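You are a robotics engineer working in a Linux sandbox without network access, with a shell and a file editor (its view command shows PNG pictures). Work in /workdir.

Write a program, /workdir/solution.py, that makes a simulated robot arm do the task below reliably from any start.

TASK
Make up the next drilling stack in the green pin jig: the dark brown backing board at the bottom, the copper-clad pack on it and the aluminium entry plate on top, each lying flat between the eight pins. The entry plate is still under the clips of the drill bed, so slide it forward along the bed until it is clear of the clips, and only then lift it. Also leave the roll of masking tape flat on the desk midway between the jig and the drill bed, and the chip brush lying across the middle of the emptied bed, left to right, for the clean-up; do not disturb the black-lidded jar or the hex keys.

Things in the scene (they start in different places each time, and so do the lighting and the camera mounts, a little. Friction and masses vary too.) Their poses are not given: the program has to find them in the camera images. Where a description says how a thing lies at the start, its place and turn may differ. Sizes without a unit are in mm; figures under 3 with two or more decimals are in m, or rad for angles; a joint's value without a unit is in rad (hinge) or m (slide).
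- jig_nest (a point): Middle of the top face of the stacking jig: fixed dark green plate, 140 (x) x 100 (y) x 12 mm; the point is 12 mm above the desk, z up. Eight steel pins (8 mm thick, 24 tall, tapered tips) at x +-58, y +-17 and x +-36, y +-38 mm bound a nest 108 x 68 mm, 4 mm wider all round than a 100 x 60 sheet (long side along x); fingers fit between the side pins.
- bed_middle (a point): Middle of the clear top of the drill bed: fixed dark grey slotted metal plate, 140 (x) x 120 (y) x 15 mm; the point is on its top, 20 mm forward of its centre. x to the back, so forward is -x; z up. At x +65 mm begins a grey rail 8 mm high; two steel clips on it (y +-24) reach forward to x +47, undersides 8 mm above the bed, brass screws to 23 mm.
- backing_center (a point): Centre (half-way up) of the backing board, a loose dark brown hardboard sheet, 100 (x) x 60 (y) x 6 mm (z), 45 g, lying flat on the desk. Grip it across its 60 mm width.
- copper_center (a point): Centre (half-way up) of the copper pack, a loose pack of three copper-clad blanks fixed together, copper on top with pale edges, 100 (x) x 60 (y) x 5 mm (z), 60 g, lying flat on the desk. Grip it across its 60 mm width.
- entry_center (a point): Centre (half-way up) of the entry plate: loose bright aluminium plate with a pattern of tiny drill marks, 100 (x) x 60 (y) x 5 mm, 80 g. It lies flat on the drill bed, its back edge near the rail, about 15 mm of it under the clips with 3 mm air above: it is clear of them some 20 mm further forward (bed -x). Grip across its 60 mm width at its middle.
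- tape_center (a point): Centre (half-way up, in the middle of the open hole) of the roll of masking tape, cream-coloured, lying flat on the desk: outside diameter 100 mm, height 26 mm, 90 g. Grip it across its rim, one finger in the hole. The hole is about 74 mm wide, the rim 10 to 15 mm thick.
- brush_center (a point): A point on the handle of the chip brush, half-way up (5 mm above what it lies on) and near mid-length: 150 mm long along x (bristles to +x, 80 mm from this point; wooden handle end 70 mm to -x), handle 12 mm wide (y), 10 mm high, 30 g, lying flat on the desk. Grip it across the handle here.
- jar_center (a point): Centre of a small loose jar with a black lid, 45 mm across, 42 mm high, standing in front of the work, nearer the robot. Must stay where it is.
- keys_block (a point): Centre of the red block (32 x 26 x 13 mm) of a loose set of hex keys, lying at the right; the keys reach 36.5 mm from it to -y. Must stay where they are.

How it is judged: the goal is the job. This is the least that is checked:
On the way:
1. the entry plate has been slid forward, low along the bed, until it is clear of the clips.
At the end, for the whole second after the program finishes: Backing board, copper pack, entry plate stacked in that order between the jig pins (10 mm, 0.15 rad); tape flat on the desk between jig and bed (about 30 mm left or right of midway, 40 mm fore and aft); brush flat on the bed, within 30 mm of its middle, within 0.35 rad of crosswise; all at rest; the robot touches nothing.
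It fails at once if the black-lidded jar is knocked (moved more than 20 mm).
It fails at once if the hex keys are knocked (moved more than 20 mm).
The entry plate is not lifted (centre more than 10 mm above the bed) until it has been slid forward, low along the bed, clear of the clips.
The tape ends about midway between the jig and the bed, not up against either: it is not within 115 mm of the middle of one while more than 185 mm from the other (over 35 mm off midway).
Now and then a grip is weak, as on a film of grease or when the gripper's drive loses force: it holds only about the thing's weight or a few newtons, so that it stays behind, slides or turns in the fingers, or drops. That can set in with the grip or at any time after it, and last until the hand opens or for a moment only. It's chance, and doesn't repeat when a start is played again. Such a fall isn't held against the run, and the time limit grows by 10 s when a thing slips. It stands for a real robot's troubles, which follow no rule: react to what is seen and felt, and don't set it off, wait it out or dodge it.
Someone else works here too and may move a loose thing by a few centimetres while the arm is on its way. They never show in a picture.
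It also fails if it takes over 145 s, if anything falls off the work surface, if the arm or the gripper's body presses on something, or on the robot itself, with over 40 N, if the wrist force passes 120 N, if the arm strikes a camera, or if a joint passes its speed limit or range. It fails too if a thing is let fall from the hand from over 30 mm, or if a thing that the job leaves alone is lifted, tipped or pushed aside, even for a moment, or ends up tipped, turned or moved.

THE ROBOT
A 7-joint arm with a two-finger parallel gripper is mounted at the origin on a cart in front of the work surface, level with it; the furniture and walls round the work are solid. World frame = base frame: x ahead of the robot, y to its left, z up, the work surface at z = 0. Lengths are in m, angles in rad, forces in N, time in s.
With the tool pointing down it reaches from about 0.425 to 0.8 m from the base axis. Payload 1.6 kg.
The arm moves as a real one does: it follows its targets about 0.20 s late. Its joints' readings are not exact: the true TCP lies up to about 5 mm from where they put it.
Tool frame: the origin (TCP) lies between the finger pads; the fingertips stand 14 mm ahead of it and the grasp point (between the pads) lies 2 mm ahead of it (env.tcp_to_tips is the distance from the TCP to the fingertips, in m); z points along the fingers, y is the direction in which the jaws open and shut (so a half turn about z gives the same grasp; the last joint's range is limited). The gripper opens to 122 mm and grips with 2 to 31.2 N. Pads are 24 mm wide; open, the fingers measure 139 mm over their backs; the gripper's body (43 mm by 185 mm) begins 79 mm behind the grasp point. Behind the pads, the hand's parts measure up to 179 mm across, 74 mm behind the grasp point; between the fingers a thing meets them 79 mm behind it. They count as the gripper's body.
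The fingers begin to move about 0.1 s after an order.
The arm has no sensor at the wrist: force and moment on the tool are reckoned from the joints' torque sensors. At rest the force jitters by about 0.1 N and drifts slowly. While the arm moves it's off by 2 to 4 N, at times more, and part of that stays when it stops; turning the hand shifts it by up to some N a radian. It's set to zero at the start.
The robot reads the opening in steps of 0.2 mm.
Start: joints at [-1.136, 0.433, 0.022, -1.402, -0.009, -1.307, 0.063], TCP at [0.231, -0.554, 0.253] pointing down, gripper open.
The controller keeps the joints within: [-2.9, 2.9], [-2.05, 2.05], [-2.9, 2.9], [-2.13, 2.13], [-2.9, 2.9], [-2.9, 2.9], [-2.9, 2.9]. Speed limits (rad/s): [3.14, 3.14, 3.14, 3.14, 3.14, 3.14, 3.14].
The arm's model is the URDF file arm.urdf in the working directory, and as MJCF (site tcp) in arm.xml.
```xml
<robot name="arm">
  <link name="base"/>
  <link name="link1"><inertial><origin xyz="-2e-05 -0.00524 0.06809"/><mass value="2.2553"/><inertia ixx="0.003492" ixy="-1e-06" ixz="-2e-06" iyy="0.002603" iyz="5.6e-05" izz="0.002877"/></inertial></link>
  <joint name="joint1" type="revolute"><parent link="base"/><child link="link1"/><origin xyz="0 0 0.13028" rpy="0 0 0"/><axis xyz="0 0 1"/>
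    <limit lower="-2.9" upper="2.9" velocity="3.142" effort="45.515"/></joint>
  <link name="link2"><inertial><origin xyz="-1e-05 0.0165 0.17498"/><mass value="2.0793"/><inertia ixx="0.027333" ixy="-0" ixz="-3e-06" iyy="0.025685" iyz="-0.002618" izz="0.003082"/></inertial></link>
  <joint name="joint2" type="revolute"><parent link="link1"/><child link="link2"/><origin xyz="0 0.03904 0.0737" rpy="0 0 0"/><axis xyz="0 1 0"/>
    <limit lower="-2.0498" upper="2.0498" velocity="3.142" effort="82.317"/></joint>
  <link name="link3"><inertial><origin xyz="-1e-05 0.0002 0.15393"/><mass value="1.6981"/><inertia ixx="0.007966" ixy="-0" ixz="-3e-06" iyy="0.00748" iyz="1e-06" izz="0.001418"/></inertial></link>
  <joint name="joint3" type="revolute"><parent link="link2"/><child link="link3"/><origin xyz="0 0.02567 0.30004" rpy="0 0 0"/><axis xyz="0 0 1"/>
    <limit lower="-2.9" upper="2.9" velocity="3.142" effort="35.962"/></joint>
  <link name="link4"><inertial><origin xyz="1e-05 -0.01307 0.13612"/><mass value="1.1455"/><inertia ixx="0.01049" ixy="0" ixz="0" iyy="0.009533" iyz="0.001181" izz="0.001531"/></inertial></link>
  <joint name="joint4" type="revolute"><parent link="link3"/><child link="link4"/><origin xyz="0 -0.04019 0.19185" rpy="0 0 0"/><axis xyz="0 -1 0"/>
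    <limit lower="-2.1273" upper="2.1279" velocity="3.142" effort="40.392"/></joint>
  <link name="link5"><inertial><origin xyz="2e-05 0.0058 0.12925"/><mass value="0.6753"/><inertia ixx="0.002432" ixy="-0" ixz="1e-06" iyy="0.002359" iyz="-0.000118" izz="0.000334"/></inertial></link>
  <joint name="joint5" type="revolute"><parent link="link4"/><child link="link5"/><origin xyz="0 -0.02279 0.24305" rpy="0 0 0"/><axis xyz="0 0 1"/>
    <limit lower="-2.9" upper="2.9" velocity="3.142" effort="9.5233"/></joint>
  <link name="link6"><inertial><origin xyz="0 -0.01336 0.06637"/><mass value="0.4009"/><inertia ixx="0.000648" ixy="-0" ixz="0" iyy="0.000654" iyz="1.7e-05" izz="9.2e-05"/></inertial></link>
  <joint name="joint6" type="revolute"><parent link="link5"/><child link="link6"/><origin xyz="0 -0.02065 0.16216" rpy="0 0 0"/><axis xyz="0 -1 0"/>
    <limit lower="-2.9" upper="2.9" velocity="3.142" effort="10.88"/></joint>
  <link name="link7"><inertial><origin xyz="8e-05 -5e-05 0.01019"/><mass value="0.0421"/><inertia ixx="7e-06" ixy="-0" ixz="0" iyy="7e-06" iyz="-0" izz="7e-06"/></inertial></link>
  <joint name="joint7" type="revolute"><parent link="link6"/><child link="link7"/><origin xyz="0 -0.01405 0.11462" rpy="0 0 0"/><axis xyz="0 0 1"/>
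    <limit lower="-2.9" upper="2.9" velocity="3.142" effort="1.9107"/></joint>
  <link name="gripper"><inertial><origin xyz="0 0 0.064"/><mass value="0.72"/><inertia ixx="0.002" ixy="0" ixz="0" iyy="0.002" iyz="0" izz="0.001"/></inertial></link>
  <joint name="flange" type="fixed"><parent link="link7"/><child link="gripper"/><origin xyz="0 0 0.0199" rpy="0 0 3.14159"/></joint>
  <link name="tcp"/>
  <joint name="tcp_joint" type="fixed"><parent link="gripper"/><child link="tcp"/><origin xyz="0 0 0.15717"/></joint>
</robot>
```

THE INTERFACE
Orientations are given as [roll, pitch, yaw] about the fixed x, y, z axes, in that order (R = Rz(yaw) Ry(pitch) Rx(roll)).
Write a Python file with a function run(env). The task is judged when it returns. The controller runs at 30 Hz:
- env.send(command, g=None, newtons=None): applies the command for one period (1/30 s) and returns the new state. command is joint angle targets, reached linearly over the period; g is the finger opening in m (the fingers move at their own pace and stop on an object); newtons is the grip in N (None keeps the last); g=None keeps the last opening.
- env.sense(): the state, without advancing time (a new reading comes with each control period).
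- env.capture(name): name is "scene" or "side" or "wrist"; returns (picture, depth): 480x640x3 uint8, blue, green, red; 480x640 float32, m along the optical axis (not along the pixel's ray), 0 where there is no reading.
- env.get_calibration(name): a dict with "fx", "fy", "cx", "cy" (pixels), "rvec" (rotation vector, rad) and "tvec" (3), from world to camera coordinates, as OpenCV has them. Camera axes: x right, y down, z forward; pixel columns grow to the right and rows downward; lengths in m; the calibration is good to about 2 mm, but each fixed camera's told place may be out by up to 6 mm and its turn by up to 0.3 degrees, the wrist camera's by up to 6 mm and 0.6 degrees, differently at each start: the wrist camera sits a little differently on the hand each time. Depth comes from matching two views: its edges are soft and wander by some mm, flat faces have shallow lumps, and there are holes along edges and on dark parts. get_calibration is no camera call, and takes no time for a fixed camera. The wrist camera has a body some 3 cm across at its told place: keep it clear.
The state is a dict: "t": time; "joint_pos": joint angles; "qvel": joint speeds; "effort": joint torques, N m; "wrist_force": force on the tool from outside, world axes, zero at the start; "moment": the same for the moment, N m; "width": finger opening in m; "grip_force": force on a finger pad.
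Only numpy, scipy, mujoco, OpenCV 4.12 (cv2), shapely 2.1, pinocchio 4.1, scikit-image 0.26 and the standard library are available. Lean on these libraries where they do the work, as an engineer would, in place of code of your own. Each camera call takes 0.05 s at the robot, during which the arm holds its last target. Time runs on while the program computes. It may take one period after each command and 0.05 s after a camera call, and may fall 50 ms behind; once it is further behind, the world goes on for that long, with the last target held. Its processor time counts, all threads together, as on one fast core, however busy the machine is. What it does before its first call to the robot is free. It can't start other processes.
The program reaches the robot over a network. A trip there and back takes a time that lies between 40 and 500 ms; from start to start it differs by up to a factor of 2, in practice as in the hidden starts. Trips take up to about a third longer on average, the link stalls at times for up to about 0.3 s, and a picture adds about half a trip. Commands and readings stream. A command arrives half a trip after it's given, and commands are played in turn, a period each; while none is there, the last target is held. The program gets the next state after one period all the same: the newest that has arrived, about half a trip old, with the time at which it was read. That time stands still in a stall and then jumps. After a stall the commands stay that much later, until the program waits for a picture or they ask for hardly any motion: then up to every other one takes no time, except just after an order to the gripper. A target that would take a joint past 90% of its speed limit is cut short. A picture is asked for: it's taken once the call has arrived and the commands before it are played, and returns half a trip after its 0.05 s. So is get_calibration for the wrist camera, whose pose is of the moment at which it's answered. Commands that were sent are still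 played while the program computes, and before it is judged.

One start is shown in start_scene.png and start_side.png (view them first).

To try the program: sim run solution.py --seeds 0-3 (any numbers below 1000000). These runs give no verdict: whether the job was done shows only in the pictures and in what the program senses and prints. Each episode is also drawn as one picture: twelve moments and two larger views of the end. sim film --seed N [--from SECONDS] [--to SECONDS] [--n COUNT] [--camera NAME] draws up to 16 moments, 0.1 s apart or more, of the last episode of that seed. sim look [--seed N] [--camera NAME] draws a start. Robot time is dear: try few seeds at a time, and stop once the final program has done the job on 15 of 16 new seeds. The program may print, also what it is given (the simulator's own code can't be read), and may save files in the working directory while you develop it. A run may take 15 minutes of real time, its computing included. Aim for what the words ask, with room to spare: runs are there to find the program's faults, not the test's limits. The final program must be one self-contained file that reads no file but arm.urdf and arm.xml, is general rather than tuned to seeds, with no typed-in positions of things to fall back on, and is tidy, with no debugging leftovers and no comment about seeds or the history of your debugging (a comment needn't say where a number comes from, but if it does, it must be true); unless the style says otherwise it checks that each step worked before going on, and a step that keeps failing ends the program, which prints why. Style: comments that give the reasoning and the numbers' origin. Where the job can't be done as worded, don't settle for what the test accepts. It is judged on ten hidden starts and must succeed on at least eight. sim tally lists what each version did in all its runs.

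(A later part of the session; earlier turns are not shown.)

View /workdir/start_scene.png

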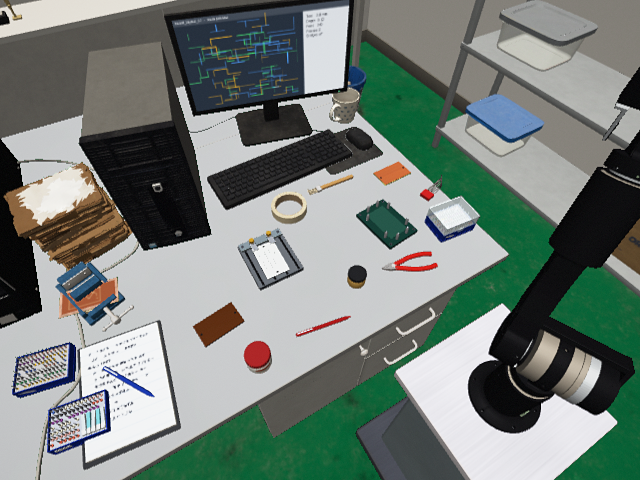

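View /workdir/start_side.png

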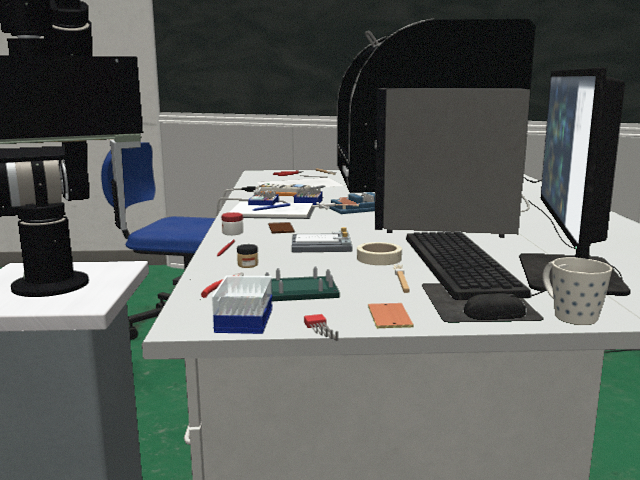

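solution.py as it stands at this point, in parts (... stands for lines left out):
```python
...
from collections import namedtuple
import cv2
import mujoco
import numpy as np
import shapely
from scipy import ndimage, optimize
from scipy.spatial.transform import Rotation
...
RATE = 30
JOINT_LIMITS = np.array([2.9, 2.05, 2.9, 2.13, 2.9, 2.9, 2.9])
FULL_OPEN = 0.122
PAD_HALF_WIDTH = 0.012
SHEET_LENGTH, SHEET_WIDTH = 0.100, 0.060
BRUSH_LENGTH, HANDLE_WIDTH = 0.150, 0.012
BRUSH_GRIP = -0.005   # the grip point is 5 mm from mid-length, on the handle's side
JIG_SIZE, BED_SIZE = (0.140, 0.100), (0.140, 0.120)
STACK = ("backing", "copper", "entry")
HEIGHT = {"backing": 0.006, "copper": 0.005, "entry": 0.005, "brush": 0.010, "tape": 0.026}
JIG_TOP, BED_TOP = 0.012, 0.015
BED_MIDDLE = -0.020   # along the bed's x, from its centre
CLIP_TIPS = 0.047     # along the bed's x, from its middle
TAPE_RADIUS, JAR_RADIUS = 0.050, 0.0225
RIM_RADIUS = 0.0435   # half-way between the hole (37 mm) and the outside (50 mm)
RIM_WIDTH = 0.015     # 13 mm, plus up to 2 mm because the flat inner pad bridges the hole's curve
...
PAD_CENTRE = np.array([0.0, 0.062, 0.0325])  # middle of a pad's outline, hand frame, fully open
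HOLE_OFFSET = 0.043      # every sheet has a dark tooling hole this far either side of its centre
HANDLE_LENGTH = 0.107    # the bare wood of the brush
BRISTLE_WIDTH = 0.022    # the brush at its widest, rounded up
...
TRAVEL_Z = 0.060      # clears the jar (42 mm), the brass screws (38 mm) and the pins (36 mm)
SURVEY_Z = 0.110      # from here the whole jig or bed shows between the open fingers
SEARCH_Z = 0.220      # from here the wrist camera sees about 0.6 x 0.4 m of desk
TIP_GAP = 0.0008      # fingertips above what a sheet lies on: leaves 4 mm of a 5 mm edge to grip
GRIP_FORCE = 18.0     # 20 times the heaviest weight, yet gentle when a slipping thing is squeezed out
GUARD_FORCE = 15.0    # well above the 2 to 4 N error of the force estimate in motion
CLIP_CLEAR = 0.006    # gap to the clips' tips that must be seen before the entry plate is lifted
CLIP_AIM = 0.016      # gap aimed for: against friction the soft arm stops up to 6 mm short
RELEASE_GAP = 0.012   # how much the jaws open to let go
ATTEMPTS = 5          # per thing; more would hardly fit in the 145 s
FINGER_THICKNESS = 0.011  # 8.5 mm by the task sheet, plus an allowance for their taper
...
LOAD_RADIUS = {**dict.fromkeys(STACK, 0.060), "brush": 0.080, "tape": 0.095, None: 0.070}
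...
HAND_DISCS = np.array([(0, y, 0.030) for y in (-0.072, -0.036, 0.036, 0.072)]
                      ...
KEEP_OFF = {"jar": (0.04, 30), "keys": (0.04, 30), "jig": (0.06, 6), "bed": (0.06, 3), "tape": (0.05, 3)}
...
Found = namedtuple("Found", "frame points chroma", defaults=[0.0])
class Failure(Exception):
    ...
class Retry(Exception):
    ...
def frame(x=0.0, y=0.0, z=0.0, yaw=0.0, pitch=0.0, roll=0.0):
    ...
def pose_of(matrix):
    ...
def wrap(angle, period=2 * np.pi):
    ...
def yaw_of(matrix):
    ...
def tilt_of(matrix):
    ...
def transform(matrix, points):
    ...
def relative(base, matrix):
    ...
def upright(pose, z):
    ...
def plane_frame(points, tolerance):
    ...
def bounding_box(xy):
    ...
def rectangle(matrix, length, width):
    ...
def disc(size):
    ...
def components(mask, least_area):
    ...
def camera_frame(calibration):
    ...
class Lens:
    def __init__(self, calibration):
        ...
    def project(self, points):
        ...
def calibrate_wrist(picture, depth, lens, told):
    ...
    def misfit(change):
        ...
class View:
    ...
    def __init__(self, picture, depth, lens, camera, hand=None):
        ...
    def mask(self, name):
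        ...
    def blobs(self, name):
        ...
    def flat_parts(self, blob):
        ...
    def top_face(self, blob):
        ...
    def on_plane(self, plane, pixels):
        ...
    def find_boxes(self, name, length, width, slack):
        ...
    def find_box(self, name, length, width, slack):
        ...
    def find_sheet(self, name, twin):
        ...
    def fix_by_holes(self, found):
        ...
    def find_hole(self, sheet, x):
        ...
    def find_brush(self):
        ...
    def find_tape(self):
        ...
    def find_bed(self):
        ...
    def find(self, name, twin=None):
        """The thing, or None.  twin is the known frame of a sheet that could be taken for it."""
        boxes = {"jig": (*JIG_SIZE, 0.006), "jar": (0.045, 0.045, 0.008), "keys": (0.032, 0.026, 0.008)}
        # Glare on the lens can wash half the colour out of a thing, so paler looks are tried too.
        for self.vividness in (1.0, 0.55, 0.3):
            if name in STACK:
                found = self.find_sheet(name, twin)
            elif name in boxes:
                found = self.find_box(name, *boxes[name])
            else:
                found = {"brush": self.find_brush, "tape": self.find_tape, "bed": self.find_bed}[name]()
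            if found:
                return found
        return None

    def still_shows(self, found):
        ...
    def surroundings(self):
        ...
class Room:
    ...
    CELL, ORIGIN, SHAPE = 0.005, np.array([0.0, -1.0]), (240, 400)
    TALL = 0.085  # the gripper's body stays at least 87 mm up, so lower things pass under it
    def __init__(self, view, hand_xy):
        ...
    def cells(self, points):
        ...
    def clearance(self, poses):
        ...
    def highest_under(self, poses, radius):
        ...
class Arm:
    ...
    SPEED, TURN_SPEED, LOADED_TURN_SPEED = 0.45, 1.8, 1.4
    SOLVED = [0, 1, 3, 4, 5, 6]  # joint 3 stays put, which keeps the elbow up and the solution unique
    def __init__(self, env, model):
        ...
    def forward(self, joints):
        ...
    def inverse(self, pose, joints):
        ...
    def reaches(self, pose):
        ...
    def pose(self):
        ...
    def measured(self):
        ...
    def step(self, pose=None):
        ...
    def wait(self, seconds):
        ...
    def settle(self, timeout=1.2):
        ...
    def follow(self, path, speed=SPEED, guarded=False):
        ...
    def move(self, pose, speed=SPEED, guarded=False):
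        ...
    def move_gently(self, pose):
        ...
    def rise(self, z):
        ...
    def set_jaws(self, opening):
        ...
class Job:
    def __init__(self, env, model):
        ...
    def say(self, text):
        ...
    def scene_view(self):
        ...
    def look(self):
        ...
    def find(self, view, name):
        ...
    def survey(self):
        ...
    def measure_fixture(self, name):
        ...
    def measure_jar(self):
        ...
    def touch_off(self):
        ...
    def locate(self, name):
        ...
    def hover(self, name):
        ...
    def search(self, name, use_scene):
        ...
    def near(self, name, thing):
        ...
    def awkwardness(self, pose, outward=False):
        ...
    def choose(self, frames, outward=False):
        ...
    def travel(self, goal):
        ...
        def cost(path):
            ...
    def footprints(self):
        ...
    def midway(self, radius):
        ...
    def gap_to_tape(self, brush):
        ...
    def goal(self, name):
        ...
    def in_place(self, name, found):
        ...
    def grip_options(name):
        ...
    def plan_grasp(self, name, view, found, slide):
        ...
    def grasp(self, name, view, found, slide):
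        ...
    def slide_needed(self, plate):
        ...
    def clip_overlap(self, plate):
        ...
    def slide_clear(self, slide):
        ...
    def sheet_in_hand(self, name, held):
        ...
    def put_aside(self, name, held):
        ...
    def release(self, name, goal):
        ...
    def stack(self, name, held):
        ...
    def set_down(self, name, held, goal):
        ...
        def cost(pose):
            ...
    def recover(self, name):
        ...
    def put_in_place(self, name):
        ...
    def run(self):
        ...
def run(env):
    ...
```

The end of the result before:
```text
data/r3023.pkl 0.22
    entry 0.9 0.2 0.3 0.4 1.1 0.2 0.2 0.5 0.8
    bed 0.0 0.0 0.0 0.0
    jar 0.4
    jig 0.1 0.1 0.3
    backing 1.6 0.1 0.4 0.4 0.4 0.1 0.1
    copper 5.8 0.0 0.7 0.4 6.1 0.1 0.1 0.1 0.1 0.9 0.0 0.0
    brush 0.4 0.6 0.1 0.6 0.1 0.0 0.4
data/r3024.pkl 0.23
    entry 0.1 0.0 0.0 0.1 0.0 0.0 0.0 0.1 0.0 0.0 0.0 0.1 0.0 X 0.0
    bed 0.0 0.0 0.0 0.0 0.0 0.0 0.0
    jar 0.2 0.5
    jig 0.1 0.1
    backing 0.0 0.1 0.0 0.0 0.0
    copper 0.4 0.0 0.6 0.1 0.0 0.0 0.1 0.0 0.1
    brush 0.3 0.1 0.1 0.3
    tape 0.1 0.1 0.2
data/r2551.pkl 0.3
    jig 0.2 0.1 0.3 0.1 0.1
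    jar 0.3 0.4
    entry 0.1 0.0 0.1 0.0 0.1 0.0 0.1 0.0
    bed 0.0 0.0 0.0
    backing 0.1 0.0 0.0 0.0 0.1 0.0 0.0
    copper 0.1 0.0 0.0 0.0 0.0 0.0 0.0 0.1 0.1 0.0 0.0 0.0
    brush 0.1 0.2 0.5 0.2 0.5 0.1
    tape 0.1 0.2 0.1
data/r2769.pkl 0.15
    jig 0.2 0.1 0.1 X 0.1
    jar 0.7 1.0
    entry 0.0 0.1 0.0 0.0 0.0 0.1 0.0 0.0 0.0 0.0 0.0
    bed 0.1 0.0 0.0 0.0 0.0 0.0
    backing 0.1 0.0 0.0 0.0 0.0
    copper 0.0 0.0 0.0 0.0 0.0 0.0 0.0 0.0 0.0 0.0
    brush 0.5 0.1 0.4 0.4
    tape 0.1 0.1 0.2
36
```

```bash
cd /workdir; python - <<'E'
s=open('solution.py').read()
s=s.replace("        for self.vividness in (1.0, 0.55, 0.3):\n","        for vividness in (1.0, 0.55, 0.3):\n            self.vividness = vividness\n")
open('solution.py','w').write(s)
E
awk 'length>120{print FNR": "length}' solution.py; sim run solution.py --seeds 300,301,400-405 | grep -v -E "(backing|copper): in place|drawn"
```

```text
seed 300: ran (91.54 s)
  peaks (forces smoothed over 0.04 s; joint_speed as a share of its limit): {'wrist_N': 20.29, 'joint_speed': 0.57}; upsets: ['backing_board was moved 15 mm at 2.5 s']
  printed:
     11.3 s  camera height corrected by 2.4 mm
     48.7 s  entry: slid 16 mm clear of the clips
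     55.6 s  entry: in place, off by [-0.   0.5  0.5] mm
     69.1 s  brush: in place, off by [-0.1  1.1  0.4] mm
     84.2 s  tape: in place, off by [-3.2  2.   0.5] mm
     86.9 s  brush: in place, off by [-2.6  1.7  0.4] mm
     90.2 s  entry: in place, off by [-0.3  1.4  0.5] mm
     90.2 s  done
seed 301: ran (92.74 s, 0.1 s of it while the program computed)
  peaks (forces smoothed over 0.04 s; joint_speed as a share of its limit): {'wrist_N': 12.0, 'joint_speed': 0.58}; upsets: ['backing_board was moved 23 mm at 5.9 s']
  printed:
     11.9 s  camera height corrected by -0.5 mm
     49.7 s  entry: slid 16 mm clear of the clips
     56.5 s  entry: in place, off by [-0.1 -0.3  0.2] mm
     69.5 s  brush: in place, off by [-0.8  0.7  0.2] mm
     85.7 s  tape: in place, off by [ 0.5 -2.3  0.2] mm
     88.2 s  brush: in place, off by [-0.7  0.9  0.2] mm
     91.4 s  entry: in place, off by [-0.1 -0.4  0.2] mm
     91.4 s  done
seed 400: ran (98.86 s)
  peaks (forces smoothed over 0.04 s; joint_speed as a share of its limit): {'wrist_N': 18.29, 'joint_speed': 0.67}
  printed:
     14.5 s  camera height corrected by 2.0 mm
     51.9 s  entry: slid 17 mm clear of the clips
     59.0 s  entry: in place, off by [-0.1 -0.   0.4] mm
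     72.8 s  brush: in place, off by [-0.5  0.4  0.3] mm
     91.3 s  tape: in place, off by [-5.4  0.3  0.5] mm
     94.2 s  brush: in place, off by [-2.4 -0.   0.4] mm
     97.5 s  entry: in place, off by [-0.1 -0.2  0.5] mm
     97.5 s  done
seed 401: ran (92.89 s, 0.05 s of it while the program computed)
  peaks (forces smoothed over 0.04 s; joint_speed as a share of its limit): {'wrist_N': 17.86, 'joint_speed': 0.57}; upsets: ['backing_board was moved 19 mm at 7.7 s']
  printed:
     11.5 s  camera height corrected by 1.1 mm
     48.5 s  entry: slid 16 mm clear of the clips
     55.2 s  entry: in place, off by [-0.1 -0.   0.3] mm
     68.6 s  brush: in place, off by [-0.   0.9  0.2] mm
     85.6 s  tape: in place, off by [-3.  -1.2  0.3] mm
     88.4 s  brush: in place, off by [-1.4  1.   0.3] mm
     91.5 s  entry: in place, off by [-0.1 -0.1  0.3] mm
     91.5 s  done
seed 402: ran (89.25 s, 0.06 s of it while the program computed)
  peaks (forces smoothed over 0.04 s; joint_speed as a share of its limit): {'wrist_N': 13.41, 'joint_speed': 0.58}; upsets: ['backing_board was moved 20 mm at 2.1 s']
  printed:
     11.4 s  camera height corrected by -0.3 mm
     47.2 s  entry: slid 16 mm clear of the clips
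     53.8 s  entry: in place, off by [-0.4  0.2  0.2] mm
     66.7 s  brush: in place, off by [-0.1  1.3  0.1] mm
     82.3 s  tape: in place, off by [0.5 1.  0.2] mm
     85.0 s  brush: in place, off by [-0.7  1.   0.1] mm
     87.9 s  entry: in place, off by [-0.3 -0.   0.2] mm
     87.9 s  done
seed 403: ran (110.12 s, 0.21 s of it while the program computed)
  peaks (forces smoothed over 0.04 s; joint_speed as a share of its limit): {'wrist_N': 14.46, 'joint_speed': 0.56}; upsets: ['backing_board was moved 28 mm at 2.9 s']
  printed:
     12.6 s  camera height corrected by 0.1 mm
     51.4 s  entry: it slipped out of the fingers; looking again
     60.2 s  entry: it slipped out of the fingers; looking again
     74.0 s  entry: in place, off by [-0.2  0.3  0.3] mm
     87.2 s  brush: in place, off by [0.  0.1 0.2] mm
    103.3 s  tape: in place, off by [-1.2  0.7  0.3] mm
    105.6 s  brush: in place, off by [0.3 0.1 0.2] mm
    108.8 s  entry: in place, off by [-0.  -0.3  0.3] mm
    108.8 s  done
seed 404: ran (91.97 s, 0.1 s of it while the program computed)
  peaks (forces smoothed over 0.04 s; joint_speed as a share of its limit): {'wrist_N': 18.3, 'joint_speed': 0.57}; upsets: ['backing_board was moved 27 mm at 7.2 s']
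  printed:
     11.2 s  camera height corrected by 1.3 mm
     38.1 s  copper: it slipped out of the fingers; looking again
     49.3 s  entry: slid 16 mm clear of the clips
     56.0 s  entry: in place, off by [-0.3  0.5  0.4] mm
     68.8 s  brush: in place, off by [-0.6  0.3  0.3] mm
     84.6 s  tape: in place, off by [-0.3 -1.5  0.4] mm
     87.3 s  brush: in place, off by [1.4 0.4 0.4] mm
     90.6 s  entry: in place, off by [-0.2  0.6  0.4] mm
     90.6 s  done
seed 405: ran (93.47 s)
  peaks (forces smoothed over 0.04 s; joint_speed as a share of its limit): {'wrist_N': 14.02, 'joint_speed': 0.57}
  printed:
     12.1 s  camera height corrected by -0.0 mm
     48.9 s  entry: slid 16 mm clear of the clips
     55.8 s  entry: in place, off by [0.1 0.2 0.3] mm
     70.1 s  brush: in place, off by [-0.   1.5  0.2] mm
     86.7 s  tape: in place, off by [0.5 0.9 0.2] mm
     89.3 s  brush: in place, off by [1.2 1.3 0.2] mm
     92.1 s  entry: in place, off by [-0.3  0.1  0.3] mm
     92.1 s  done
8 run
```

```bash
cd /workdir; sim film --seed 403 --from 49 --to 61 --n 16 --camera wrist; sim film --seed 400 --from 2 --to 14 --n 12 --camera wrist
```

```text
picture: /workdir/pics/part_3_403.png
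picture: /workdir/pics/part_4_400.png
```

View /workdir/pics/part_3_403.png

View /workdir/pics/part_4_400.png

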